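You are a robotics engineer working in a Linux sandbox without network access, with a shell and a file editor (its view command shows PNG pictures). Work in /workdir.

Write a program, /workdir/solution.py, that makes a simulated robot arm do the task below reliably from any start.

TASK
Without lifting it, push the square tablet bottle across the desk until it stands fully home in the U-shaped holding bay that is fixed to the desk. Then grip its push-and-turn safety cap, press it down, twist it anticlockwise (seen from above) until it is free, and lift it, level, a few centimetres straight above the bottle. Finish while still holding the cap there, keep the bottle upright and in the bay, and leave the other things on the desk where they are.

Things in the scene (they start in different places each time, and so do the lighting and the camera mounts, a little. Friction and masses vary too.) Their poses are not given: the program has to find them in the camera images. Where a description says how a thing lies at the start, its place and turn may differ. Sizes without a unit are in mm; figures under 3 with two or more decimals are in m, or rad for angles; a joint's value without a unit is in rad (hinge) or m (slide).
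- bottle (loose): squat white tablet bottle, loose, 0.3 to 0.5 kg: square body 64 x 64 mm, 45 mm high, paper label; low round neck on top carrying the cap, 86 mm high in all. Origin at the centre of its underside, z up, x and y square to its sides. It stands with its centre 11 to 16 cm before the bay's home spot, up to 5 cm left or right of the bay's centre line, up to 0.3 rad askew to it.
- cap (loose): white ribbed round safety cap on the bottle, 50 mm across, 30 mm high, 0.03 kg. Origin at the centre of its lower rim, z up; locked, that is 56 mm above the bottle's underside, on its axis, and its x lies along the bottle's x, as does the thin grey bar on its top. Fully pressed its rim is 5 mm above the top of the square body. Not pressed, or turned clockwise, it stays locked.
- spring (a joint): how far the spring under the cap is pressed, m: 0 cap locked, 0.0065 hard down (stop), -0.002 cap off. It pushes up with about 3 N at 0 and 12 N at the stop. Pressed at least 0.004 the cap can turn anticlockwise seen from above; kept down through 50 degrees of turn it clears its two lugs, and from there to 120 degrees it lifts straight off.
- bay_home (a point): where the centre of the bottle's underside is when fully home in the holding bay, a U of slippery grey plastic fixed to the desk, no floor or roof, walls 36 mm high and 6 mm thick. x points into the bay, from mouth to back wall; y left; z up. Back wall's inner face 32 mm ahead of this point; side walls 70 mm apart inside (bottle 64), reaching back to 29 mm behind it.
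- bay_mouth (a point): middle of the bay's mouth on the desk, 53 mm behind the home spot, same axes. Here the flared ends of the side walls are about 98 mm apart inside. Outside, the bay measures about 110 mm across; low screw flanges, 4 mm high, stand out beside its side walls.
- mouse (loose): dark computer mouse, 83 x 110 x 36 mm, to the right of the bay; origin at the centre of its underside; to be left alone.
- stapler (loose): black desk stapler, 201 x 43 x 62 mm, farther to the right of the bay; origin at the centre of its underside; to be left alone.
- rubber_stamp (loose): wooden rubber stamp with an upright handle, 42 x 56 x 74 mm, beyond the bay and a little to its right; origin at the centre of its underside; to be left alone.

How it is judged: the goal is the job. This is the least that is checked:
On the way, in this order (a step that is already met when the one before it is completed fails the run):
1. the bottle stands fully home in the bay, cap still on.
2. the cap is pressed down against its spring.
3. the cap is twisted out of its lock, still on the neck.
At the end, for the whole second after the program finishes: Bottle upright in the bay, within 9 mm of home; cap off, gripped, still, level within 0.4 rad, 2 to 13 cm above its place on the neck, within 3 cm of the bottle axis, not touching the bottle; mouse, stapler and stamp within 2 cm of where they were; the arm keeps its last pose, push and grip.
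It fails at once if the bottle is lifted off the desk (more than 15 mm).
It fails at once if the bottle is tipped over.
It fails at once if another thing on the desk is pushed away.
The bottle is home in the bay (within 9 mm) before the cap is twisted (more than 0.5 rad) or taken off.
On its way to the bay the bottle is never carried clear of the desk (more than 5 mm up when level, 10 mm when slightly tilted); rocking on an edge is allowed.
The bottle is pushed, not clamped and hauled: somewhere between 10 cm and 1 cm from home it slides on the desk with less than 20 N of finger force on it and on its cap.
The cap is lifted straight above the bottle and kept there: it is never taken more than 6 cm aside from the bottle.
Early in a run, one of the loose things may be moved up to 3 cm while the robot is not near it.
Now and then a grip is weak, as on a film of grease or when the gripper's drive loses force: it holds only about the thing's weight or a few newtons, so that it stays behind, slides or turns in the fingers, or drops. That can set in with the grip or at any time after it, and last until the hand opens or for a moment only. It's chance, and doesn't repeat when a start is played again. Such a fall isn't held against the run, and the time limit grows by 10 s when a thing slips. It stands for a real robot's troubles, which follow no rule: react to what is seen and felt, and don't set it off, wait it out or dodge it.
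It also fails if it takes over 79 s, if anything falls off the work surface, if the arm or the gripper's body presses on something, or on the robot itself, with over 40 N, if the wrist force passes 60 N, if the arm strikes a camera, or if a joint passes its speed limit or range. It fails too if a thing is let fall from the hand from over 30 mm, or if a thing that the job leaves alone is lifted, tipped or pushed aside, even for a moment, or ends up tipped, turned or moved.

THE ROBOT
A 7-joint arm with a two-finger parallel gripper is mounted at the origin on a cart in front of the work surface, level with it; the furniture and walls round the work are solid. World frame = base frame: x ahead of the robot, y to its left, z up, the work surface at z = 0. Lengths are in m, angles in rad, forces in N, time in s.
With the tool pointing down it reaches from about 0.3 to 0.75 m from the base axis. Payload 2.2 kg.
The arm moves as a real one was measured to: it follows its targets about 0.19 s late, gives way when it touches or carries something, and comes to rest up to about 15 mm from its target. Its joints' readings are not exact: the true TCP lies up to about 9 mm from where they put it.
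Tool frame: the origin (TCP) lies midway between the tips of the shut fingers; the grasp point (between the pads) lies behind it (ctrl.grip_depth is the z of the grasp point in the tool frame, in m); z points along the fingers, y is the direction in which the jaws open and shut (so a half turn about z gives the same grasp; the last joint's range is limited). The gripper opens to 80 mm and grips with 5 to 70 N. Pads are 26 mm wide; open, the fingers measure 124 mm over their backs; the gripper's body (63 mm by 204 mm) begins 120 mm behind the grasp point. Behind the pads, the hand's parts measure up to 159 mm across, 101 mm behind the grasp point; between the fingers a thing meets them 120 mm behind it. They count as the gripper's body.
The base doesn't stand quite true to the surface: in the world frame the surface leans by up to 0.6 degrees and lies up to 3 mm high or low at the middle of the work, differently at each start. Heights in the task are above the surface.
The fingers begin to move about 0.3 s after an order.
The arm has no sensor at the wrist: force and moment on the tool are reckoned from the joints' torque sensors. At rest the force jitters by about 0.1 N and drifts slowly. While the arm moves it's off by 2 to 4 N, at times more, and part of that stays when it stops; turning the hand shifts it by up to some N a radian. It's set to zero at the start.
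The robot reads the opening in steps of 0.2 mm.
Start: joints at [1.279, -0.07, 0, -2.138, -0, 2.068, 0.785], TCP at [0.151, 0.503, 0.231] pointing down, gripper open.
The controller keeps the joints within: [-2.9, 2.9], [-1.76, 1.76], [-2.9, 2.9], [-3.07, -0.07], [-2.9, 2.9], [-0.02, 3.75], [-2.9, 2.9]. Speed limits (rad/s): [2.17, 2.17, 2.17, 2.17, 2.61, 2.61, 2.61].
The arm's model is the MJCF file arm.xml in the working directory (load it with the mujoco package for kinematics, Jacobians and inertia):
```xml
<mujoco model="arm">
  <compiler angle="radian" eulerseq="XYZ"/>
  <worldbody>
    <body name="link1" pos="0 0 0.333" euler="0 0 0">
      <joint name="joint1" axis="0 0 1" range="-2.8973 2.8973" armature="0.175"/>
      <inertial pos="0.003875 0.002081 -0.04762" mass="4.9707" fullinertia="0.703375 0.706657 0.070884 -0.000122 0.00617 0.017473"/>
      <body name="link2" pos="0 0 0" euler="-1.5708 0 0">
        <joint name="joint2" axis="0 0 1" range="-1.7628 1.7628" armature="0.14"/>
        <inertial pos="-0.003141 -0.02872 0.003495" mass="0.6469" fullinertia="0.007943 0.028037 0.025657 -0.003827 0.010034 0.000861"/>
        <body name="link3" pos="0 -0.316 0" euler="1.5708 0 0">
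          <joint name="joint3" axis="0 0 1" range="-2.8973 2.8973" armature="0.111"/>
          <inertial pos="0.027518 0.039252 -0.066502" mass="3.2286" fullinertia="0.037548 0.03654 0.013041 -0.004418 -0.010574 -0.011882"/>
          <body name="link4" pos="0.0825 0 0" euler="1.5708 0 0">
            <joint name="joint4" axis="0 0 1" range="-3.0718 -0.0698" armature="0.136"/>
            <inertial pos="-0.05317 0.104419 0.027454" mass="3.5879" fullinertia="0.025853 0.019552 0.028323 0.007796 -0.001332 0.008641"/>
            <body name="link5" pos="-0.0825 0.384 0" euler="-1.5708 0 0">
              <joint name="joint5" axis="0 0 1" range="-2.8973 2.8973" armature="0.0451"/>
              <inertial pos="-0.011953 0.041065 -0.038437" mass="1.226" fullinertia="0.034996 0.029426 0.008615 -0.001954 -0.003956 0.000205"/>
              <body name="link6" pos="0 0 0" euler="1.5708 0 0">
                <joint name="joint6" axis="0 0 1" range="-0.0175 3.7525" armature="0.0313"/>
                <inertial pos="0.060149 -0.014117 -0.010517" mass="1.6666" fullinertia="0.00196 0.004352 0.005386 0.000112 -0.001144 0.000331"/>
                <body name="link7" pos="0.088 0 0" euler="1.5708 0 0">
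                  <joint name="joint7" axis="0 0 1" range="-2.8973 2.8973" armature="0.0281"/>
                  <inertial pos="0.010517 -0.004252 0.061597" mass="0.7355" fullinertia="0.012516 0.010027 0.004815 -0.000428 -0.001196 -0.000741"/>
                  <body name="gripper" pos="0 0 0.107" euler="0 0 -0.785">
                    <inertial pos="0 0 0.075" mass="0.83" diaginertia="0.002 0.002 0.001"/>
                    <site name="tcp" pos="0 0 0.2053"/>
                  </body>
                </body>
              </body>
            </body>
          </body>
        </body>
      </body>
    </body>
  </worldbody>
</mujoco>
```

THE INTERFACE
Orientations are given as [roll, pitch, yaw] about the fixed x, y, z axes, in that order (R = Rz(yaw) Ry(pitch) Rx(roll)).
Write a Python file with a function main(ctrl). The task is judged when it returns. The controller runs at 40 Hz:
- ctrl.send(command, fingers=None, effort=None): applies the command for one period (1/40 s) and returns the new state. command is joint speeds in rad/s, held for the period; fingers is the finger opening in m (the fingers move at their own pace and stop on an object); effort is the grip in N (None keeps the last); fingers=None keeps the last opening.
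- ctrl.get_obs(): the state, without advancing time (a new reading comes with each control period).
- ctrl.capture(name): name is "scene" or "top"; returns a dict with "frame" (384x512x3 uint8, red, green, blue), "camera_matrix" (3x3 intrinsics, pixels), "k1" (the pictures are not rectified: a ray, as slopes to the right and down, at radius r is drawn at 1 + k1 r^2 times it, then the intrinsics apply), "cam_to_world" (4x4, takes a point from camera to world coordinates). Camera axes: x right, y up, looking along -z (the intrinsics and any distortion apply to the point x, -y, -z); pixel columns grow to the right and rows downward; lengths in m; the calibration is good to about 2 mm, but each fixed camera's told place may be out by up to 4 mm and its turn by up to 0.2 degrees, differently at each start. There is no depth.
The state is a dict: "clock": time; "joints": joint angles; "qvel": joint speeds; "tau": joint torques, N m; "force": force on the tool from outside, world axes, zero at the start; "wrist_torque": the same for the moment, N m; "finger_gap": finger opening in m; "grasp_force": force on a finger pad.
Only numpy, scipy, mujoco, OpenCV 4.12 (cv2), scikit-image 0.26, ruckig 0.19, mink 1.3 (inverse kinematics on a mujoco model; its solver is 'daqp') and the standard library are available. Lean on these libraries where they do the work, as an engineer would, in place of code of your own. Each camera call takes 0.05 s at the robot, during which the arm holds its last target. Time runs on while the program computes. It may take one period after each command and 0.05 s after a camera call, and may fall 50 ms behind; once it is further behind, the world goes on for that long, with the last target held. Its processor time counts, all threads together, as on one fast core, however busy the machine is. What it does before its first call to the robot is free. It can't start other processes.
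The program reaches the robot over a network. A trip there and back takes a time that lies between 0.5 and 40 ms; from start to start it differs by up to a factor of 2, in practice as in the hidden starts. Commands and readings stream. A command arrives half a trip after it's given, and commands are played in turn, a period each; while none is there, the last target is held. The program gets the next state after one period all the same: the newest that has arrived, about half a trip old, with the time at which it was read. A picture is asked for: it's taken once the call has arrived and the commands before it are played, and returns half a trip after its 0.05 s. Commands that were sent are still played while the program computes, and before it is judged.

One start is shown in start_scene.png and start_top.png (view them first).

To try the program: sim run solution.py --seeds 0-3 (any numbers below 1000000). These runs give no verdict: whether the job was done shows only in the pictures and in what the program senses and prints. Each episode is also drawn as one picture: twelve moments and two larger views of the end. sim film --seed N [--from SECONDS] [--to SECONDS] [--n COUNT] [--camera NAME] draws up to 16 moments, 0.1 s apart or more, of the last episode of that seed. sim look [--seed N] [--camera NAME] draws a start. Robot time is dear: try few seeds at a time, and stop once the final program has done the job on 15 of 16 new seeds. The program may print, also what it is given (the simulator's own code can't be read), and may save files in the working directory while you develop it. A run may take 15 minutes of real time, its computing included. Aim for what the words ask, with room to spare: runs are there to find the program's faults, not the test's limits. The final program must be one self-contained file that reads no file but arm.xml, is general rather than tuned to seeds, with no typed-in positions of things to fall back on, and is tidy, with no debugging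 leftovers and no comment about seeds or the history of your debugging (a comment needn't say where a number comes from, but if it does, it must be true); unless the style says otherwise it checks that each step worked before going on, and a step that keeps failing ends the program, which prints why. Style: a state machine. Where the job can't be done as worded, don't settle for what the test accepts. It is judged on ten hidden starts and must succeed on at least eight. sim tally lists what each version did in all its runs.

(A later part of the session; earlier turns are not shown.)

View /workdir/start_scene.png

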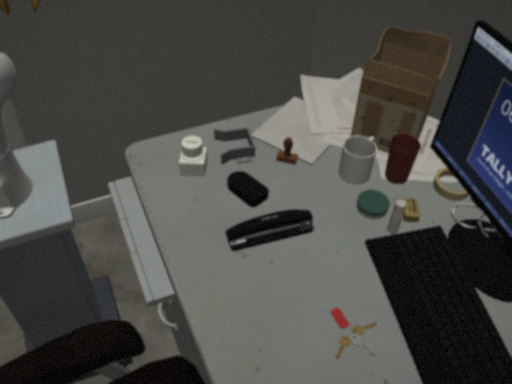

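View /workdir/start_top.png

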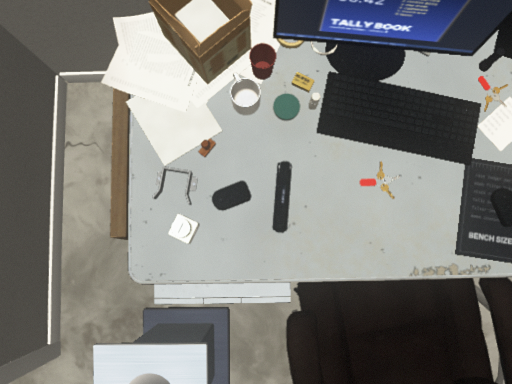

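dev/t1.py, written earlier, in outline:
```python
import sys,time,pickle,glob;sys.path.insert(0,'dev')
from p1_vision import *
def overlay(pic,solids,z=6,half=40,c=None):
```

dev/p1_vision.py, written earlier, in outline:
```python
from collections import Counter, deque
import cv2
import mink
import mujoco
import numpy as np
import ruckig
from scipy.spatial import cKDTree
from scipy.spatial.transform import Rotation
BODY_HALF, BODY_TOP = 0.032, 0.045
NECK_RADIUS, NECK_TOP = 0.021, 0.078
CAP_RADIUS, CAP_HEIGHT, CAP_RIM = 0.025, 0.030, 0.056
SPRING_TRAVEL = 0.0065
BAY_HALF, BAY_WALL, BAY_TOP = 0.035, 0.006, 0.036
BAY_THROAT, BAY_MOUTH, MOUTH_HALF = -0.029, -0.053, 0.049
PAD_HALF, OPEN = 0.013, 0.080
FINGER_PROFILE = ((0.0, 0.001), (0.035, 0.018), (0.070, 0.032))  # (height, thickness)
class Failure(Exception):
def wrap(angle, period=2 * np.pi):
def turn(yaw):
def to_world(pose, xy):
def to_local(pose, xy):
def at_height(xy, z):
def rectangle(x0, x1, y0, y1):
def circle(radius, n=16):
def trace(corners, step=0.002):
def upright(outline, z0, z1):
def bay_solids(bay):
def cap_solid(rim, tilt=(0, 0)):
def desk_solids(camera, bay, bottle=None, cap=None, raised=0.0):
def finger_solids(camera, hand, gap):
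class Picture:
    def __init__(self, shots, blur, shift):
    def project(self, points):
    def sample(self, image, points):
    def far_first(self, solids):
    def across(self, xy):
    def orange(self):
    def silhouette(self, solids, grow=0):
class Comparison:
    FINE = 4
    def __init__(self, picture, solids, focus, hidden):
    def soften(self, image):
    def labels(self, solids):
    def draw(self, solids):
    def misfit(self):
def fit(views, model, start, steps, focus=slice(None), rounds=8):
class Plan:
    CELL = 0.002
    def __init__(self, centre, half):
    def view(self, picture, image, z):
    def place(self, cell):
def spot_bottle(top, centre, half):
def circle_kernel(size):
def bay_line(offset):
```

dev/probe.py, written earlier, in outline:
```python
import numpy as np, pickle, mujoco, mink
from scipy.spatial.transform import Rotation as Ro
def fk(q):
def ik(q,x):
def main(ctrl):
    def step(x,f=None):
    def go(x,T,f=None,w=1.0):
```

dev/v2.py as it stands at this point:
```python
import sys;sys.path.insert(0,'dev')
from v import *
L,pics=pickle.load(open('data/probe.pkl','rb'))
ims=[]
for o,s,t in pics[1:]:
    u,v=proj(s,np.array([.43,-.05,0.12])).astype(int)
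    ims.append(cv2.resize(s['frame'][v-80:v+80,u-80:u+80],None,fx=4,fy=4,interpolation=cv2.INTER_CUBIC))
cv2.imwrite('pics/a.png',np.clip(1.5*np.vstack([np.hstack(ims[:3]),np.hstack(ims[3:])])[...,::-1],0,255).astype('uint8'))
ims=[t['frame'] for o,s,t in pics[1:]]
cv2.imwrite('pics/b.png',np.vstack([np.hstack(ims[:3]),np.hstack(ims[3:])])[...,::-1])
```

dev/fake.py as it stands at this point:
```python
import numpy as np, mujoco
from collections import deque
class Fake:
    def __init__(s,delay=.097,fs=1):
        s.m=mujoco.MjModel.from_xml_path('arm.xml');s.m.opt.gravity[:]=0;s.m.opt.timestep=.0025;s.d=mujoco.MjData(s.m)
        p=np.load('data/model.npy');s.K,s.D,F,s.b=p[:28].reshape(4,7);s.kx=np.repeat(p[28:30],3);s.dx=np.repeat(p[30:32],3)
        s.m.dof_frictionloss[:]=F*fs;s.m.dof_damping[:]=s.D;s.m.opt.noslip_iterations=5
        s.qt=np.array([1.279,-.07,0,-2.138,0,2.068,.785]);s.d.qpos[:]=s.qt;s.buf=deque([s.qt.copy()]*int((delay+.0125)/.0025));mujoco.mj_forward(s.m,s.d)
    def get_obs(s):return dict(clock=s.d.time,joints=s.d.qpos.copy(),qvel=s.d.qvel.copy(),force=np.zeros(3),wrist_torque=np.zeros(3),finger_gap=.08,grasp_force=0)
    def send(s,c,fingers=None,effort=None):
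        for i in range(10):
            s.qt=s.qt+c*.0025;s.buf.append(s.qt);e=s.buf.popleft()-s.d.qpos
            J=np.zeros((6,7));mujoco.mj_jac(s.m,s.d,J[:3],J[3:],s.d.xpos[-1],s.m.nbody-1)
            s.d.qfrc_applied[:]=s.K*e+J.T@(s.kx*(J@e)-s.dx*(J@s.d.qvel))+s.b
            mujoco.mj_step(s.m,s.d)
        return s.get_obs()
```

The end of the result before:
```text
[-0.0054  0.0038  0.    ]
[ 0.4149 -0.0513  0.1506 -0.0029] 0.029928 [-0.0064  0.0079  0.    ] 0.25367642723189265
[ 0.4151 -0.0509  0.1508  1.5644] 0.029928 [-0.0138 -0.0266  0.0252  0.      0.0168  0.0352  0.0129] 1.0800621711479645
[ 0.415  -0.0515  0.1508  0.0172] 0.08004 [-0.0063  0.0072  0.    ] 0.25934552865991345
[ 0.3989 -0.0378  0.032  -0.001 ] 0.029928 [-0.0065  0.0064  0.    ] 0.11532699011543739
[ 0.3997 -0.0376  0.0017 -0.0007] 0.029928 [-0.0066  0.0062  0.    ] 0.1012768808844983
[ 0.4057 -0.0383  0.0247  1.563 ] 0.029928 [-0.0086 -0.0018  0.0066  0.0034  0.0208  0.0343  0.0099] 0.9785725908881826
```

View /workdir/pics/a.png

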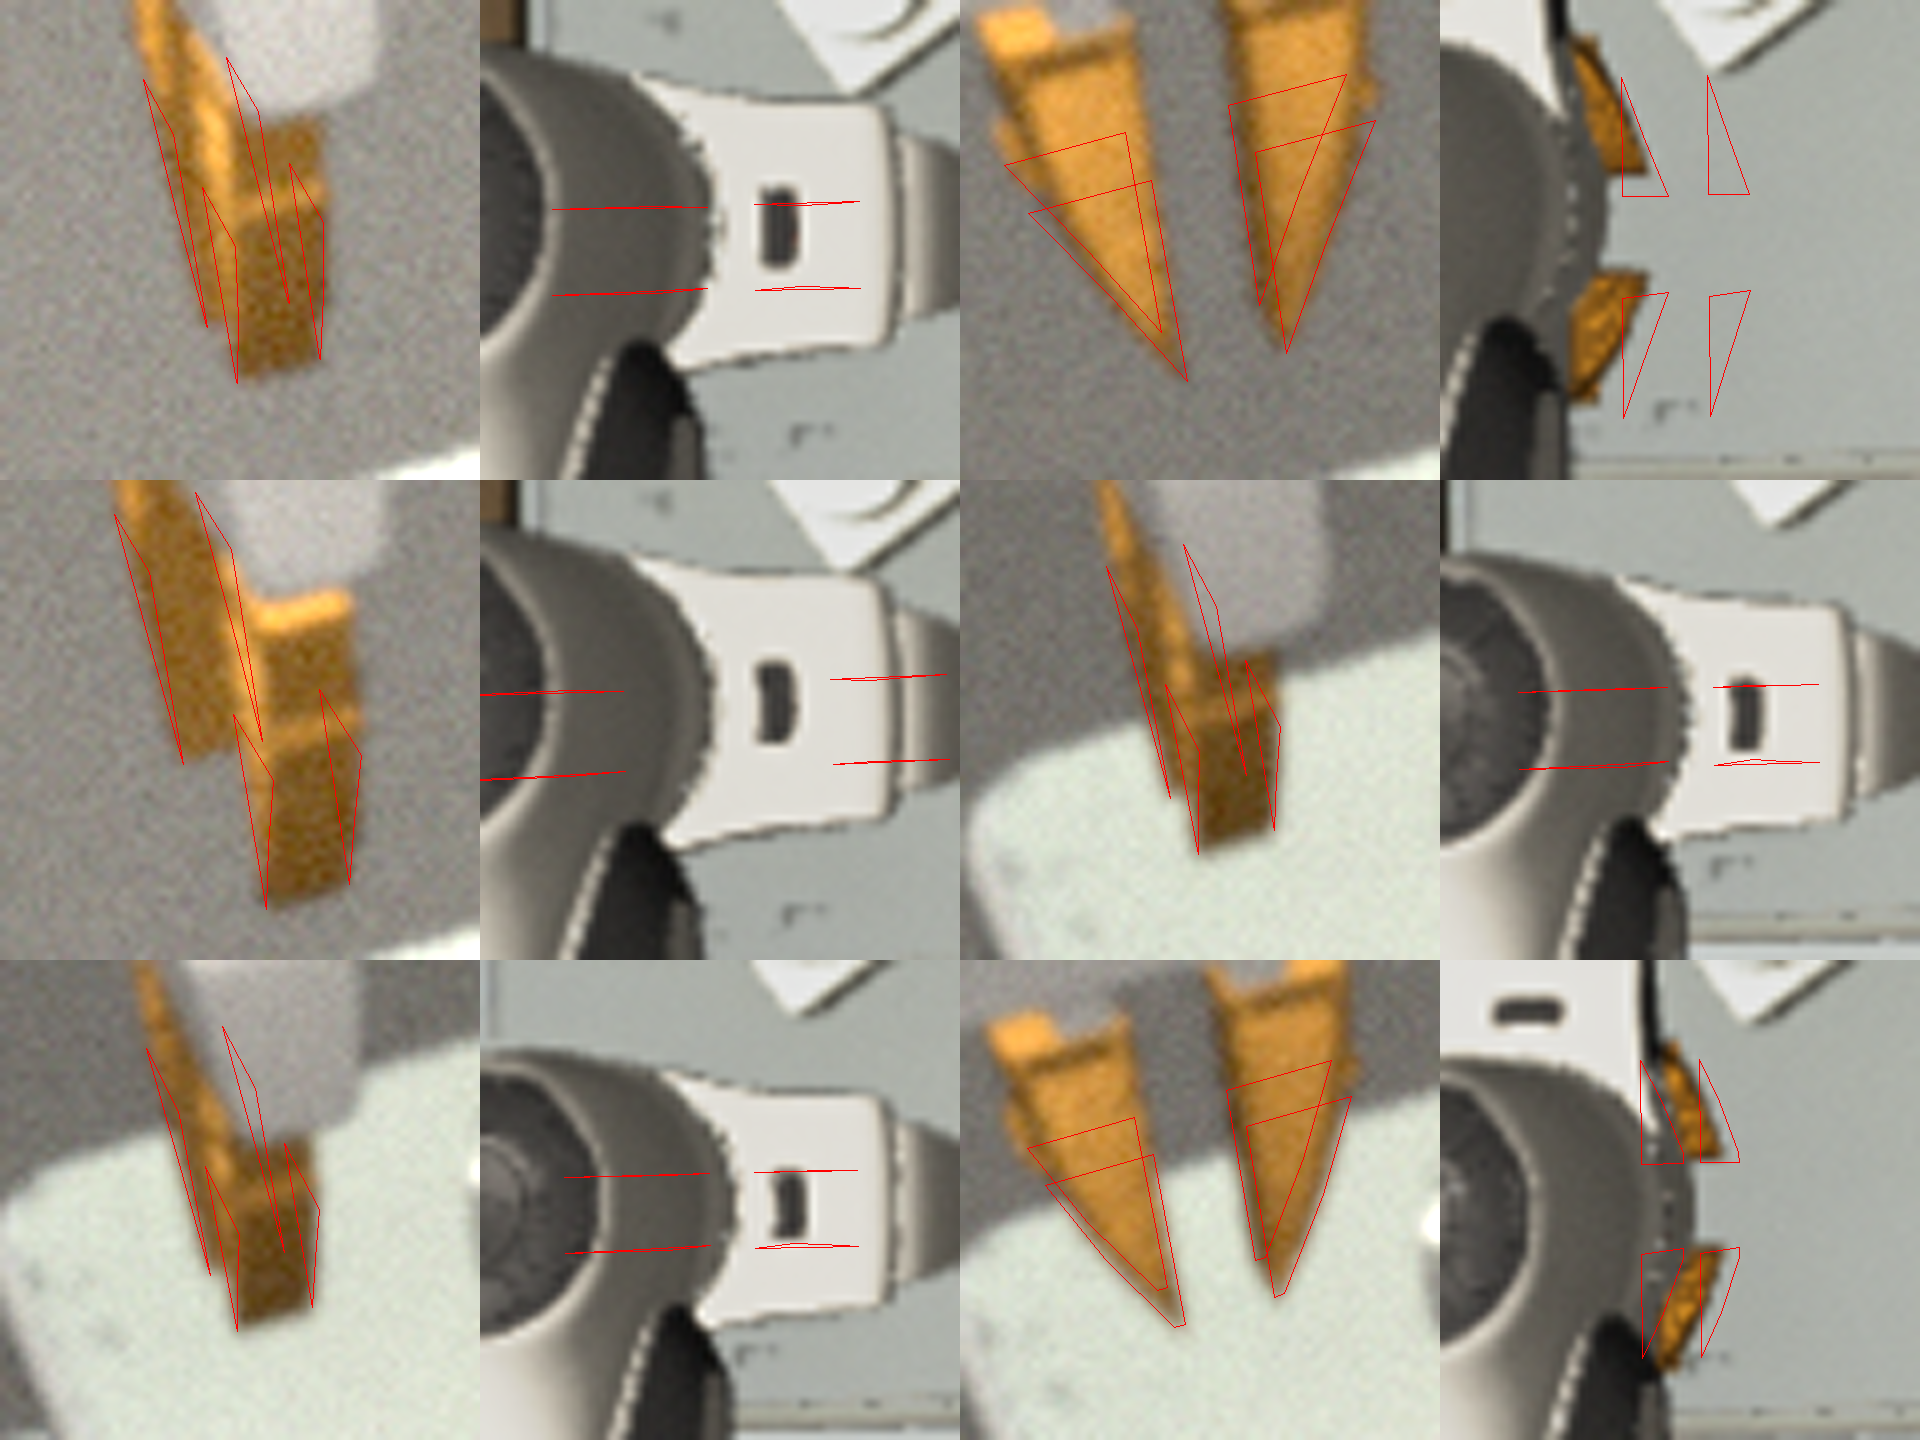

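```bash
cd /workdir; cat > dev/t3.py <<'E'
import sys;sys.path.insert(0,'dev')
from t1 import *
import p1_vision as V
from probe import fk,m,d
L,pics=pickle.load(open('data/probe.pkl','rb'))
for k in (2,6):
    o,s,t=pics[k];p,R=fk(o['joints']);hand=np.r_[p+[-.0065,.0076 if k==2 else .0064,0],np.arctan2(R[1,0],R[0,0])];sc=Picture([s],1.,0)
    def model(c,x):
        V.FINGER_PROFILE=((0,x[1]),(.035,x[2]),(.07,x[3]));return finger_solids(c,hand+[x[0],0,0,0],o['finger_gap'])
    hid=sc.silhouette([upright(to_world(hand[[0,1,3]],rectangle(-.015,.015,-.1,.1)),p[2]+.066,p[2]+.2)])
    print(fit([(sc,hid)],model,[0,.001,.018,.032],[.001]*4,rounds=20))
    V.FINGER_PROFILE=((0,.002),(.035,.019),(.07,.033))
    print(fit([(sc,hid)],lambda c,x:finger_solids(c,hand+[*x,0,0],o['finger_gap']),[0,0],[.001]*2,rounds=20))
# stiffness check
P=np.load('data/model.npy');i=np.argmax([l['force'][2] for l in L]);l=L[i];fk(l['joints'])
J=np.zeros((6,7));mujoco.mj_jac(m,d,J[:3],J[3:],d.xpos[-1],m.nbody-1);Jt=np.zeros((6,7));mujoco.mj_jacSite(m,d,Jt[:3],Jt[3:],0)
K=np.diag(P[:7])+J.T@np.diag(np.repeat(P[28:30],3))@J
print(K@(l['qt']-l['joints'])+P[21:28],-Jt[:3].T@(l['force']-[-1.3,-3,1.9]),P[14:21])
E
OMP_NUM_THREADS=1 python dev/t3.py
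```

```text
(array([ 0.0001, -0.0002,  0.0183,  0.0309]), 0.42951792111154846)
(array([0.0007, 0.0028]), 0.4331846577082394)
(array([-0.0009,  0.0019,  0.02  ,  0.0329]), 0.16586196603676973)
(array([-0.0012, -0.0013]), 0.16946781990793636)
[-0.8145  6.8043 -0.5627 -1.8217  0.3841  1.3097 -0.2731] [-0.4103  5.0764 -0.4287 -1.5085 -0.0326  0.3191  0.    ] [0.7685 1.1915 0.7722 0.9396 0.9206 0.8446 0.4754]
```

```bash
cd /workdir; sed -i 's/^FINGER_PROFILE = .*/FINGER_PROFILE = ((0.0, 0.001), (0.035, 0.019), (0.070, 0.032))  # (height, thickness)/' dev/p1_vision.py
cat > dev/p2_job.py <<'E'


def dark_things(top, centre):
    """Points on the desk covered by dark things (mouse, stapler) round a place."""
    plan = Plan(centre, 0.2)
    value = plan.view(top, top.rgb.max(2), 0.02)
    dark = (value < 0.45 * np.median(value)).astype(np.uint8)
    return plan.xy[cv2.morphologyEx(dark, cv2.MORPH_OPEN, circle_kernel(9)) > 0]


def bar_heading(scene, cap):
    """Heading (modulo a half turn) of the grey bar on a cap, or None if it is not seen."""
    centre = cap[1].mean(0)
    normal = (cap[1, 0] - cap[0, 0]) / CAP_HEIGHT
    headings = np.radians(np.arange(0, 180, 2))
    along = np.c_[np.cos(headings), np.sin(headings)][:, None]
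    line = along * np.linspace(-0.012, 0.012, 13)[:, None]
    beside = along[..., ::-1] * [-1, 1]

    def grey(xy):
        points = np.concatenate([xy, -(xy @ normal[:2, None]) / normal[2]], -1)
        return scene.sample(scene.grey, centre + points)

    scores = []
    for shift in np.linspace(-0.003, 0.003, 7):
        middle = line + shift * beside
        darker = np.minimum(grey(middle + 0.007 * beside), grey(middle - 0.007 * beside)) - grey(middle)
        scores.append(darker.mean(1) - darker.std(1))
    score = np.max(scores, 0)
    if score.max() < 0.02 * np.median(grey(line)):
        return None
    weight = np.maximum(score - score.max() / 2, 0)
    return np.angle(weight @ np.exp(2j * headings)) / 2


# --------------------------------------------------------------------- arm

class Arm:
    """Straight-line moves of the hand, with a servo that takes out sag and friction."""
    DT = 1 / 40
    LAG = 9                     # periods by which the readings trail the commands
    KP, KI = 0.6, 3.0
    METRE_PER_RAD = 0.14        # weighs a turn of the hand against its travel
    FRICTION = np.array([0.004, 0.005, 0.003, 0.005, 0.007, 0.008, 0.006])  # lead, rad
    JOINT_STIFFNESS = np.diag([50.0, 47, 83, 37, 34, 25, 15])
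    FLANGE_STIFFNESS = np.diag([400.0] * 3 + [19.0] * 3)
    FORCE_LIMIT = 38.0

    def __init__(self, ctrl):
        self.ctrl = ctrl
        self.model = mujoco.MjModel.from_xml_path("arm.xml")
        self.data = mujoco.MjData(self.model)
        self.ik = mink.Configuration(self.model)
        self.reach = mink.FrameTask("tcp", "site", position_cost=1.0, orientation_cost=0.5)
        self.elbow = mink.PostureTask(self.model, cost=[0, 0, 0.01, 0, 0, 0, 0])
        self.elbow.set_target(np.zeros(7))
        self.limits = [mink.ConfigurationLimit(self.model, min_distance_from_limits=0.08)]
        self.offset = np.zeros(3)    # true place of the fingertips less the reckoned one
        self.down_force = 0.0
        self.gap, self.effort = OPEN, 20.0
        self.integral, self.heading = np.zeros(7), np.zeros(7)
        self.obs = ctrl.get_obs()
        self.target = np.array(self.obs["joints"], float)
        self.ik.update(self.target)
        self.planned = deque([self.target.copy()] * (self.LAG + 1), self.LAG + 1)
        self.forces = deque([self.obs["force"]], 4)
        self.goal = self.pose()

    def kinematics(self, joints):
        self.data.qpos[:] = joints
        mujoco.mj_kinematics(self.model, self.data)
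        mujoco.mj_comPos(self.model, self.data)

    def pose(self):
        self.kinematics(self.obs["joints"])
        axes = self.data.site_xmat[0]
        return np.append(self.data.site_xpos[0] + self.offset, np.arctan2(axes[3], axes[0]))

    def force(self):
        return np.mean(self.forces, 0)

    def correct(self, error):
        """Take in that the fingertips are really at pose() + error."""
        self.offset += error
        self.goal[:3] += error

    def deflection(self, joints):
        """Lead of the joint targets that makes the soft arm press down with down_force."""
        self.kinematics(joints)
        tip, flange = np.zeros((3, 7)), np.zeros((6, 7))
        mujoco.mj_jacSite(self.model, self.data, tip, None, 0)
        mujoco.mj_jacBody(self.model, self.data, flange[:3], flange[3:], self.model.nbody - 1)
        stiffness = self.JOINT_STIFFNESS + flange.T @ self.FLANGE_STIFFNESS @ flange
        return np.linalg.solve(stiffness, -self.down_force * tip[2])

    def step(self):
        """Servo towards self.goal for one period."""
        self.reach.set_target(mink.SE3.from_rotation_and_translation(
            mink.SO3.from_rpy_radians(np.pi, 0, self.goal[3]), self.goal[:3] - self.offset))
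        speed = mink.solve_ik(self.ik, [self.reach, self.elbow], self.DT, "daqp", 1e-6, limits=self.limits)
        self.ik.integrate_inplace(speed, self.DT)
        joints = self.ik.q
        self.planned.append(joints)
        error = self.planned[0] - self.obs["joints"]
        self.integral += self.KI * self.DT * np.clip(error, -0.01, 0.01) * (np.abs(error) > 3e-4)
        self.integral = np.clip(self.integral, -0.06, 0.06)
        self.heading += 0.4 * (np.sign(speed) - self.heading) * (np.abs(speed) > 0.003)
        wanted = (joints + self.KP * error + self.integral + self.FRICTION * self.heading
                  + self.deflection(joints))
        command = np.clip((wanted - self.target) / self.DT, -2.0, 2.0)
        self.target += command * self.DT
        self.obs = self.ctrl.send(command, self.gap, self.effort)
        self.forces.append(self.obs["force"])
        if np.linalg.norm(self.force()) > self.FORCE_LIMIT:
            raise Failure("the hand met an unexpectedly large force")

    def wait(self, seconds, until=None):
        for _ in range(round(seconds / self.DT)):
            self.step()
            if until and until():
                return True
        return False

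    def move(self, *poses, speed=0.25, until=None):
        """Move through the poses in straight lines. True if until() cut the move short."""
        path = np.array([self.goal, *poses])
        legs = np.linalg.norm(np.diff(path, axis=0) * [1, 1, 1, self.METRE_PER_RAD], axis=1)
        marks = np.append(0, np.cumsum(legs + 1e-6))
        request, timing = ruckig.InputParameter(1), ruckig.Trajectory(1)
        request.target_position = [marks[-1]]
        request.max_velocity, request.max_acceleration, request.max_jerk = [speed], [0.6], [3.0]
        ruckig.Ruckig(1).calculate(request, timing)
        for t in np.arange(self.DT, timing.duration + self.DT, self.DT):
            done = timing.at_time(min(t, timing.duration))[0][0]
            self.goal = np.array([np.interp(done, marks, axis) for axis in path.T])
            self.step()
            if until and until():
                return True
        return False

    def settle(self, tolerance=0.002, timeout=1.5, until=None):
        """Wait for the hand to rest at its goal. True if until() cut the wait short."""
        for i in range(round(timeout / self.DT)):
            self.step()
            if until and until():
                return True
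            near = np.linalg.norm(self.pose()[:3] - self.goal[:3]) < tolerance
            if i >= self.LAG and near and np.abs(self.obs["qvel"]).max() < 0.02:
                break
        return False

    def height(self, z):
        """The goal, at another height."""
        return np.array([*self.goal[:2], z, self.goal[3]])

    def resists(self, direction, newtons):
        """A test of whether the force against a direction has grown by so much from now."""
        before = self.force()
        return lambda: (before - self.force()) @ direction > newtons


# --------------------------------------------------------------------- job

DOWN = np.array([0, 0, -1.0])
TRAVEL_Z = 0.115                # fingertips clear of the cap
PUSH_Z = 0.018                  # low on the body, so that it does not tip
PUSH_FORCE = 11.0               # resistance at which a push ends
GRIP_DEPTH = 0.023              # fingertips below the cap's top
GRIP_FORCE, PRESS_FORCE = 45.0, 18.0
FREE_TURN, TURN_SLACK = np.radians(87), np.radians(25)
LIFT = 0.040
NOTHING_HIDDEN = np.zeros((384, 512), np.uint8)


class Job:
    """The state machine. Each state is a method that returns the next, or None at the end."""
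    TRIES = {"survey": 3, "touch_desk": 2, "look": 14, "push_across": 4, "push_home": 4, "grip": 5}

    def __init__(self, ctrl):
        self.ctrl, self.arm = ctrl, Arm(ctrl)
        self.top_shift = np.zeros(3)    # brings the top camera into line with the scene camera
        self.bay = self.bottle = self.obstacles = None
        self.cap_rim = CAP_RIM
        self.cap_turn = 0.0             # anticlockwise from locked
        self.bar_locked = None          # heading of the locked cap's bar, from the bottle's
        self.grip_z = None
        self.trouble = "no progress"

    def run(self):
        state, visits = self.survey, Counter()
        while state:
            name = state.__name__
            visits[name] += 1
            if visits[name] > self.TRIES.get(name, np.inf):
                raise Failure(f"{name} was tried {self.TRIES[name]} times; last trouble: {self.trouble}")
            self.say(name)
            state = state()

    def say(self, text):
        print(f"{self.arm.obs['clock']:5.1f} s  {text}")

    def retry(self, state, trouble):
        self.trouble = trouble
        self.say(f"  trouble: {trouble}")
        return state

    # Seeing

    def scene(self):
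        return Picture([self.ctrl.capture("scene") for _ in range(2)], 1.0, np.zeros(3))

    def top(self):
        return Picture([self.ctrl.capture("top")], 0.6, self.top_shift)

    def locate_bottle(self, top, scene, centre, half):
        """Update the bottle's pose and the cap's height; False if they are not seen."""
        rough = spot_bottle(top, centre, half)
        if rough is None:
            return False

        def model(picture, p):
            rim = p[3] if len(p) > 3 else self.cap_rim
            return desk_solids(picture, self.bay, p[:3], cap_solid(at_height(p[:2], rim)))

        def focus(picture, p):
            return desk_solids(picture, None, p[:3])

        steps = [0.001, 0.001, 0.03, 0.001]
        from_top, _ = fit([(top, NOTHING_HIDDEN)], model, rough, steps[:3], focus, rounds=3)
        pose, _ = fit([(scene, NOTHING_HIDDEN)], model, from_top, steps[:3], focus, rounds=10)
        pose, misfit = fit([(scene, NOTHING_HIDDEN)], model, [*pose, self.cap_rim], steps, focus)
        self.say(f"  bottle {pose.round(4)} top {from_top.round(4)} misfit {misfit:.2f}")  #DBG
        if misfit > 0.35 or np.linalg.norm(pose[:2] - from_top[:2]) > 0.02:
            return False
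        if self.bay is None:
            self.top_shift[:2] += pose[:2] - from_top[:2]
        self.bottle, self.cap_rim = pose[:3], pose[3]
        return True

    def locate_fingers(self, scene):
        """Correct the reckoned place of the fingertips, at their reckoned height."""
        hand, gap = self.arm.pose(), self.arm.obs["finger_gap"]

        def model(picture, p):
            return finger_solids(picture, hand + [*p, 0, 0], gap)

        orange = scene.orange()
        shifts = Plan(np.zeros(2), 0.024).xy[::2, ::2].reshape(-1, 2)
        rim = scene.silhouette(model(scene, (0, 0)), 3)
        above = upright(to_world(hand[[0, 1, 3]], rectangle(-0.03, 0.03, -0.1, 0.1)), hand[2] + 0.1, hand[2] + 0.2)
        rows, cols = np.nonzero(rim * (1 - scene.silhouette([above])))
        sign = 2.0 * scene.silhouette(model(scene, (0, 0)))[rows, cols] - 1
        moves = np.rint(scene.project(hand[:3] + at_height(shifts, 0)) - scene.project(hand[:3])).astype(int)
        rough = shifts[np.argmax([sign @ orange[rows + dv, cols + du] for du, dv in moves])]
        above[..., :2] += rough
        error, misfit = fit([(scene, scene.silhouette([above]))], model, rough, [0.001, 0.001])
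        covered = orange[scene.silhouette(model(scene, error)) * (1 - scene.silhouette([above])) > 0].mean()
        self.say(f"  fingers rough {rough} {error.round(4)} misfit {misfit:.2f} cover {covered:.2f} offset {self.arm.offset.round(4)}")  #DBG
        if covered < 0.5:
            return False
        self.arm.correct(at_height(error, 0))
        return True

    def measure_turn(self, scene, cap):
        """Update how far the cap is turned; False if its bar is not seen."""
        heading = bar_heading(scene, cap)
        if heading is None:
            return False
        heading -= self.bay[2] + self.in_bay()[2]
        if self.bar_locked is None:
            self.bar_locked = heading - wrap(heading, np.pi / 2)
        self.cap_turn = wrap(heading - self.bar_locked - np.pi / 3, np.pi) + np.pi / 3
        self.say(f"  turn {np.degrees(self.cap_turn):.0f}")  #DBG
        return True

    def locate_held_cap(self, scene):
        """The cap in the fingers: its solid and its tilt; None if it is not seen there."""
        hand, gap = self.arm.pose(), self.arm.obs["finger_gap"]
        jaws = turn(hand[3])[:, 1]

        def cap(p):
            return cap_solid(at_height(hand[:2] + p[2] * jaws, p[0]), p[1] * jaws)

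        def model(picture, p):
            behind = desk_solids(picture, self.bay, self.bottle)[:-1]
            return behind + finger_solids(picture, hand, gap) + [cap(p)]

        start = [hand[2] + GRIP_DEPTH - CAP_HEIGHT, 0, 0]
        p, misfit = fit([(scene, NOTHING_HIDDEN)], model, start, [0.001, 0.04, 0.001],
                        lambda picture, p: [cap(p)], rounds=10)
        self.say(f"  held {p.round(4)} expected {start[0]:.4f} misfit {misfit:.2f}")  #DBG
        return (cap(p), abs(p[1])) if misfit < 0.4 else None

    def in_bay(self):
        """The bottle's pose in the bay's frame."""
        return np.append(to_local(self.bay, self.bottle[:2]), wrap(self.bottle[2] - self.bay[2], np.pi / 2))

    def holding(self):
        return abs(self.arm.obs["finger_gap"] - 2 * CAP_RADIUS) < 0.005 and self.arm.obs["grasp_force"] > 1

    # Pushing, with the sides of the two parted fingers flat against a face

    def hand(self, xy, z, yaw=0.0):
        """Hand pose for a place and heading in the bay's frame."""
        return np.array([*to_world(self.bay, xy), z, self.bay[2] + yaw])

    def clearance(self, path, yaw, gap):
        """Least distance of the pushing fingers from the bay and other things along a path."""
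        half = gap / 2 + np.interp(BAY_TOP - PUSH_Z + 0.004, *zip(*FINGER_PROFILE))
        outline = rectangle(-PAD_HALF, PAD_HALF, -half, half)
        outline = trace([*outline, outline[0]], 0.004) @ turn(yaw).T
        return self.obstacles.query(trace(path, 0.004)[:, None] + outline)[0].min()

    def start_push(self, start, yaw, gap):
        """Lower the fingers beside the bottle; False if they land on something."""
        arm = self.arm
        arm.gap = gap
        arm.move(self.hand(start, TRAVEL_Z, yaw))
        arm.settle(0.004, 0.8)
        landed = arm.resists(DOWN, 9.0)
        if arm.move(arm.height(PUSH_Z), speed=0.10, until=landed) or arm.settle(0.003, 0.8, landed):
            arm.move(arm.height(TRAVEL_Z))
            return False
        return True

    def end_push(self, direction):
        """Back away from the bottle, then rise."""
        arm = self.arm
        back = arm.goal.copy()
        back[:2] = arm.pose()[:2] - 0.010 * direction[:2]
        arm.move(back, speed=0.08)
        arm.settle(0.004, 0.6)
        arm.move(arm.height(TRAVEL_Z))

    # States

    def survey(self):
        """Find the bottle and the bay while the arm is still out of the way."""
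        top, scene = self.top(), self.scene()
        within_reach = np.array([0.52, 0.0])
        if not self.locate_bottle(top, scene, within_reach, 0.35):
            return self.retry(self.survey, "the bottle is not seen")
        rough = spot_bay(top, scene, self.bottle)
        if rough is None:
            return self.retry(self.survey, "the bay is not seen")
        hidden = scene.silhouette(desk_solids(scene, None, self.bottle), 2)
        bay, misfit = fit([(scene, hidden)], desk_solids, rough, [0.001, 0.001, 0.02], rounds=15)
        self.say(f"  bay {bay.round(4)} rough {rough.round(4)} misfit {misfit:.2f}")  #DBG
        if misfit > 0.3:
            return self.retry(self.survey, "the bay's outline does not fit")
        self.bay = bay
        return self.touch_desk

    def touch_desk(self):
        """Learn the fingertips' true height by touching the desk in the empty bay."""
        arm = self.arm
        arm.gap = 0.0
        spot = self.hand([-0.005, 0], TRAVEL_Z + 0.015, np.pi / 2)
        arm.move(spot, speed=0.35)
        arm.settle(0.003, 1.0)
        if not self.locate_fingers(self.scene()):
            return self.retry(self.touch_desk, "the fingers are not seen")
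        arm.move(spot)
        touched = arm.move(arm.height(0.022), speed=0.10, until=arm.resists(DOWN, 9.0))
        if not touched:
            arm.wait(0.2)
            touched = arm.move(arm.height(-0.03), speed=0.025, until=arm.resists(DOWN, 6.0))
        height = arm.pose()[2]
        self.say(f"  touch {height:.4f}")  #DBG
        arm.move(arm.height(TRAVEL_Z + 0.015))
        if not touched or abs(height) > 0.018:
            return self.retry(self.touch_desk, "the desk was not felt where it should be")
        arm.correct(np.array([0, 0, -height]))
        return self.look

    def look(self):
        """Stand aside where both cameras see the bottle, and choose what to do next."""
        arm = self.arm
        arm.gap = 0.04
        arm.move(np.array([*(self.bottle[:2] + [-0.01, 0.14]), TRAVEL_Z, self.bay[2]]))
        arm.settle(0.004, 0.8)
        top, scene = self.top(), self.scene()
        if not self.locate_fingers(scene):
            return self.retry(self.look, "the fingers are not seen")
        if not self.locate_bottle(top, scene, self.bottle[:2], 0.14):
            return self.retry(self.look, "the bottle with its cap is not seen")
        x, y, skew = self.in_bay()
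        self.say(f"  bottle {-1e3 * x:.0f} mm before home, {1e3 * y:.0f} mm left, {skew:.2f} rad askew")
        if np.hypot(x, y) < 0.005:
            if not self.measure_turn(scene, cap_solid(at_height(self.bottle[:2], self.cap_rim))):
                return self.retry(self.look, "the bar on the cap is not seen")
            return self.grip
        walls = np.vstack([trace(bay_line(0)), trace(bay_line(BAY_WALL))])
        self.obstacles = cKDTree(np.vstack([walls, to_local(self.bay, dark_things(top, self.bottle[:2]))]))
        run_up = BAY_MOUTH - 0.022 - x
        off_line = abs(y - BODY_HALF * np.sin(skew))
        return self.push_across if run_up > 0 and off_line > 0.006 + 0.15 * run_up else self.push_home

    def push_across(self):
        """Push the bottle sideways onto the bay's centre line, which also squares it."""
        arm, (x, y, skew) = self.arm, self.in_bay()
        side = np.sign(y - BODY_HALF * np.sin(skew))
        face_x = x - side * BODY_HALF * np.sin(skew)
        touch_y = y + side * (BODY_HALF * (np.cos(skew) + abs(np.sin(skew))) + PAD_HALF)
        end_y = side * (BODY_HALF + PAD_HALF)
        backward = np.clip(face_x - (BAY_MOUTH - 0.050), 0, 0.35 * abs(touch_y - end_y))
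        options = []
        for standoff, gap, slide in ((0.010, 0.030, 0), (0.006, 0.030, 0), (0.006, 0.020, -0.006),
                                     (0.006, 0.020, 0.006), (0.005, 0.010, -0.010), (0.005, 0.010, 0.010)):
            path = np.array([[face_x, touch_y + side * standoff], [face_x, touch_y],
                             [face_x - backward, end_y]]) + [slide, 0]
            options.append((min(self.clearance(path, np.pi / 2, gap), 0.008), path, gap))
        room, path, gap = max(options, key=lambda option: option[0])
        self.say(f"  room {room:.4f} gap {gap} full {self.clearance(path, np.pi / 2, gap):.4f}")  #DBG
        if room < 0.003:
            return self.retry(self.push_home, "no room for the fingers beside the bottle")
        if not self.start_push(path[0], np.pi / 2, gap):
            return self.retry(self.look, "the fingers landed on something")
        direction = at_height(turn(self.bay[2]) @ [0, -side], 0)
        blocked = arm.resists(direction, PUSH_FORCE)
        if (arm.move(*[self.hand(xy, PUSH_Z, np.pi / 2) for xy in path[1:]], speed=0.04, until=blocked)
                or arm.settle(0.002, 0.6, blocked)):
            self.retry(self.look, "the sideways push was blocked")
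        self.end_push(direction)
        self.bottle[:2] = to_world(self.bay, [face_x - backward, 0])
        return self.look

    def push_home(self):
        """Push the bottle from behind, steering it into the mouth, until the back wall stops it."""
        arm, (x, y, skew) = self.arm, self.in_bay()
        face_y = y - BODY_HALF * np.sin(skew)
        touch_x = x - BODY_HALF * (np.cos(skew) + abs(np.sin(skew))) - PAD_HALF
        home_x = -BODY_HALF - PAD_HALF
        lined_up_x = min(touch_x + max(4 * abs(face_y), 0.02), home_x - 0.011)
        path = np.array([[touch_x - 0.010, face_y], [touch_x, face_y]])
        gap = 0.030
        if self.clearance(path, 0, gap) < 0.002:
            gap = 0.015
        if self.clearance(path, 0, gap) < 0.002:
            return self.retry(self.look, "no room for the fingers behind the bottle")
        if not self.start_push(path[0], 0, gap):
            return self.retry(self.look, "the fingers landed on something")
        direction = at_height(turn(self.bay[2])[:, 0], 0)
        blocked = arm.resists(direction, PUSH_FORCE)
        way = [path[1], [lined_up_x, 0], [home_x - 0.010, 0]] if lined_up_x > touch_x else []
        if not arm.move(*[self.hand(xy, PUSH_Z) for xy in way], speed=0.045, until=blocked):
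            arm.move(self.hand([home_x + 0.012, 0], PUSH_Z), speed=0.02, until=blocked)
        reached = to_local(self.bay, arm.pose()[:2])
        self.say(f"  stopped {(reached - [home_x, 0]).round(4)} force {arm.force().round(1)}")  #DBG
        self.end_push(direction)
        self.bottle[:2] = to_world(self.bay, reached - [home_x, 0])
        self.trouble = "the bottle is not home"
        return self.look

    def grip(self):
        """Close the fingers on the cap, turned so that the twist ends side-on to the scene camera."""
        arm = self.arm
        arm.gap = OPEN
        yaw = self.bay[2] + min(self.cap_turn, FREE_TURN)
        over = np.array([*self.bottle[:2], TRAVEL_Z, yaw])
        arm.move(over)
        arm.settle(0.002, 1.0)
        self.scene()  #DBG
        landed = arm.resists(DOWN, 8.0)
        over[2] = self.cap_rim + CAP_HEIGHT - GRIP_DEPTH
        if arm.move(over, speed=0.07, until=landed) or arm.settle(0.001, 1.5, landed):
            return self.retry(self.release, "the fingers landed on the cap")
        arm.gap, arm.effort = 0.0, GRIP_FORCE
        arm.wait(2.0, lambda: self.holding() and arm.obs["grasp_force"] > 0.7 * GRIP_FORCE)
        arm.wait(0.2)
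        if not self.holding():
            return self.retry(self.release, "the fingers did not close on the cap")
        self.grip_z = arm.pose()[2]
        return self.lift if self.cap_is_free() else self.press

    def cap_is_free(self):
        return abs(self.cap_turn - FREE_TURN) < TURN_SLACK

    def sunk_too_far(self):
        """True if the fingers have gone further down than the cap can."""
        travel = self.cap_rim - CAP_RIM + SPRING_TRAVEL
        return self.grip_z - self.arm.pose()[2] > max(travel, SPRING_TRAVEL) + 0.004

    def press(self):
        """Press the cap down to its stop, under force control."""
        arm = self.arm
        resting = arm.force()[2]
        for _ in range(round(4.0 / arm.DT)):
            lacking = PRESS_FORCE - (arm.force()[2] - resting)
            if lacking < 1.5 or self.sunk_too_far():
                break
            arm.down_force = min(arm.down_force + min(2.0 * lacking, 16.0) * arm.DT, 32.0)
            arm.goal[2] += 0.1 * (arm.pose()[2] - arm.goal[2])
            arm.step()
        self.say(f"  pressed {self.grip_z - arm.pose()[2]:.4f} force {arm.force().round(1)} rest {resting:.1f} cmd {arm.down_force:.1f}")  #DBG
        if self.sunk_too_far():
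            return self.retry(self.release, "the fingers slid down the cap")
        if lacking > 4 or arm.pose()[2] > self.grip_z - 0.004 and self.cap_turn < 0.2:
            return self.retry(self.release, "the cap did not go down")
        arm.goal[2] = arm.pose()[2]
        return self.twist

    def twist(self):
        """Turn the pressed cap to the middle of its free range, and see that it has turned."""
        arm = self.arm
        unturned = arm.obs["wrist_torque"][2]

        def trouble():
            return self.sunk_too_far() or abs(arm.obs["wrist_torque"][2] - unturned) > 1.5

        turned = arm.goal + [0, 0, 0, FREE_TURN + 0.05 - self.cap_turn]
        if arm.move(turned, speed=0.13, until=trouble) or arm.settle(0.004, 0.8, trouble):
            return self.retry(self.release, "the cap slipped or jammed in the twist")
        scene = self.scene()
        held = self.locate_held_cap(scene)
        if not (held and self.measure_turn(scene, held[0]) and self.cap_is_free()):
            return self.retry(self.release, "the cap has not turned with the fingers")
        return self.lift

    def unload(self):
        """Take the pressure off the cap."""
        arm = self.arm
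        while arm.down_force > 0:
            arm.down_force = max(arm.down_force - 40 * arm.DT, 0.0)
            arm.step()

    def lift(self):
        """Raise the freed cap straight up."""
        arm = self.arm
        self.unload()
        arm.move(arm.height(self.grip_z), speed=0.04)
        arm.wait(0.3)
        caught = arm.resists(-DOWN, 10.0)
        top = arm.height(CAP_RIM + LIFT + CAP_HEIGHT - GRIP_DEPTH)
        if arm.move(top, speed=0.04, until=caught) or arm.settle(0.002, 1.5, caught):
            return self.retry(self.put_back, "the cap caught on the neck")
        return self.check

    def check(self):
        """See that the cap hangs level in the fingers, above the bottle."""
        arm = self.arm
        held = self.locate_held_cap(self.scene()) if self.holding() else None
        arm.wait(0.1)
        if not self.holding():
            return self.retry(self.release, "the cap slipped out of the fingers")
        if held is None or held[1] > 0.2 or held[0][0, :, 2].mean() < CAP_RIM + LIFT - 0.008:
            return self.retry(self.put_back, "the cap has slid or tilted in the fingers")
        self.say("done: the bottle is home and its cap is held above it")
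        return None

    def put_back(self):
        """Lower a badly held cap onto the neck again."""
        arm = self.arm
        arm.move(arm.height(self.grip_z), speed=0.03, until=arm.resists(DOWN, 6.0))
        arm.wait(0.3)
        return self.release

    def release(self):
        """Let go of the cap and rise clear of it, to start afresh."""
        arm = self.arm
        arm.goal[2] = max(arm.goal[2], arm.pose()[2])
        self.unload()
        arm.gap = OPEN
        arm.wait(1.5, lambda: arm.obs["finger_gap"] > OPEN - 0.008)
        arm.move(arm.height(TRAVEL_Z + 0.015))
        return self.look


def main(ctrl):
    try:
        Job(ctrl).run()
    except Failure as failure:
        print(f"giving up: {failure}")
E
cat > dev/rec.py <<'E'


_main = main
class _Rec:
    def __init__(s, c): s.c=c; s.L=[]; s.P=[]; s.job=None
    def get_obs(s): return s.c.get_obs()
    def send(s, cmd, f=None, e=None):
        o=s.c.send(cmd,f,e); a=s.job.arm
        s.L.append(dict(o,goal=a.goal.copy(),offset=a.offset.copy(),df=a.down_force,cmd=cmd)); return o
    def capture(s,n):
        p=s.c.capture(n); j=s.job
        s.P.append((n,p,j.arm.obs,j.arm.pose(),None if j.bay is None else j.bay.copy(),None if j.bottle is None else j.bottle.copy(),j.arm.offset.copy())); return p
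def main(ctrl):
    import pickle
    r=_Rec(ctrl); r.job=Job(r)
    try: r.job.run()
    except Failure as f: print('giving up',f)
    finally:
        r.capture('scene'); r.capture('top')
        name='data/r_%04d.pkl'%(abs(r.P[0][1]['cam_to_world'][0,3]*1e7)%1e4)
        pickle.dump((r.L,r.P),open(name,'wb')); print(name)
E
cat > dev/build.sh <<'E'
cd /workdir
cat dev/p1_vision.py dev/p2_job.py dev/rec.py > dev/dbg.py
cat dev/p1_vision.py dev/p2_job.py | grep -v '#DBG' > solution.py
E
sh dev/build.sh; time sim run dev/dbg.py --seeds 0
```

```text
seed 0: ran (19.09 s, 0.23 s of it while the program computed)
  peaks (forces smoothed over 0.04 s; joint_speed as a share of its limit): {'wrist_N': 7.07, 'joint_speed': 0.61}
  printed:
      0.0 s  survey
      0.0 s    bottle [ 0.4122 -0.111   1.4787  0.0569] top [ 0.4145 -0.1179  1.4856] misfit 0.15
      0.0 s    bay [ 0.523  -0.1779 -0.2343] rough [ 0.5222 -0.187  -0.2616] misfit 0.12
      0.0 s  touch_desk
      4.1 s    fingers rough [2.08166817e-17 2.00000000e-02] [-0.0039  0.0071] misfit 0.35 cover 0.61 offset [0. 0. 0.]
      7.4 s    touch 0.0052
      8.6 s  look
     10.8 s    fingers rough [0.012 0.02 ] [0.0006 0.0082] misfit 0.20 cover 0.05 offset [-0.0039  0.0071 -0.0052]
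     10.8 s    trouble: the fingers are not seen
     10.8 s  look
     11.3 s    fingers rough [0.004 0.02 ] [0.0007 0.0092] misfit 0.20 cover 0.06 offset [-0.0039  0.0071 -0.0052]
     11.3 s    trouble: the fingers are not seen
     11.3 s  look
     11.8 s    fingers rough [0.004 0.02 ] [0.0007 0.0088] misfit 0.20 cover 0.09 offset [-0.0039  0.0071 -0.0052]
     11.8 s    trouble: the fingers are not seen
     11.8 s  look
     12.3 s    fingers rough [0.012 0.016] [0.0012 0.0088] misfit 0.20 cover 0.05 offset [-0.0039  0.0071 -0.0052]
     12.3 s    trouble: the fingers are not seen
     12.3 s  look
     12.8 s    fingers rough [0.012 0.02 ] [0.0008 0.0085] misfit 0.19 cover 0.11 offset [-0.0039  0.0071 -0.0052]
     12.8 s    trouble: the fingers are not seen
     12.8 s  look
     13.3 s    fingers rough [0.012 0.02 ] [0.0009 0.0086] misfit 0.20 cover 0.05 offset [-0.0039  0.0071 -0.0052]
     13.3 s    trouble: the fingers are not seen
     13.3 s  look
     13.8 s    fingers rough [0.004 0.02 ] [0.0008 0.0081] misfit 0.20 cover 0.06 offset [-0.0039  0.0071 -0.0052]
     13.8 s    trouble: the fingers are not seen
     13.8 s  look
     14.3 s    fingers rough [0.012 0.02 ] [0.0007 0.0081] misfit 0.20 cover 0.09 offset [-0.0039  0.0071 -0.0052]
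     14.3 s    trouble: the fingers are not seen
     14.3 s  look
     14.8 s    fingers rough [0.004 0.02 ] [0.0006 0.0082] misfit 0.19 cover 0.09 offset [-0.0039  0.0071 -0.0052]
     14.8 s    trouble: the fingers are not seen
     14.8 s  look
     15.3 s    fingers rough [0.012 0.02 ] [0.0008 0.0085] misfit 0.19 cover 0.04 offset [-0.0039  0.0071 -0.0052]
     15.3 s    trouble: the fingers are not seen
     15.3 s  look
     15.9 s    fingers rough [0.012 0.02 ] [0.0007 0.0085] misfit 0.20 cover 0.04 offset [-0.0039  0.0071 -0.0052]
     15.9 s    trouble: the fingers are not seen
     15.9 s  look
     16.4 s    fingers rough [0.004 0.02 ] [0.0009 0.0086] misfit 0.19 cover 0.04 offset [-0.0039  0.0071 -0.0052]
     16.4 s    trouble: the fingers are not seen
     16.4 s  look
     16.9 s    fingers rough [-0.004  0.02 ] [0.0008 0.0087] misfit 0.19 cover 0.08 offset [-0.0039  0.0071 -0.0052]
     16.9 s    trouble: the fingers are not seen
     16.9 s  look
     17.4 s    fingers rough [0.004 0.02 ] [0.001  0.0084] misfit 0.20 cover 0.13 offset [-0.0039  0.0071 -0.0052]
     17.4 s    trouble: the fingers are not seen
    giving up look was tried 14 times; last trouble: the fingers are not seen
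    data/r_0139.pkl
seed 0 drawn, picture: /workdir/pics/film_10_0.png
1 run

real	1m29.510s
user	0m0.068s
sys	0m0.044s
```

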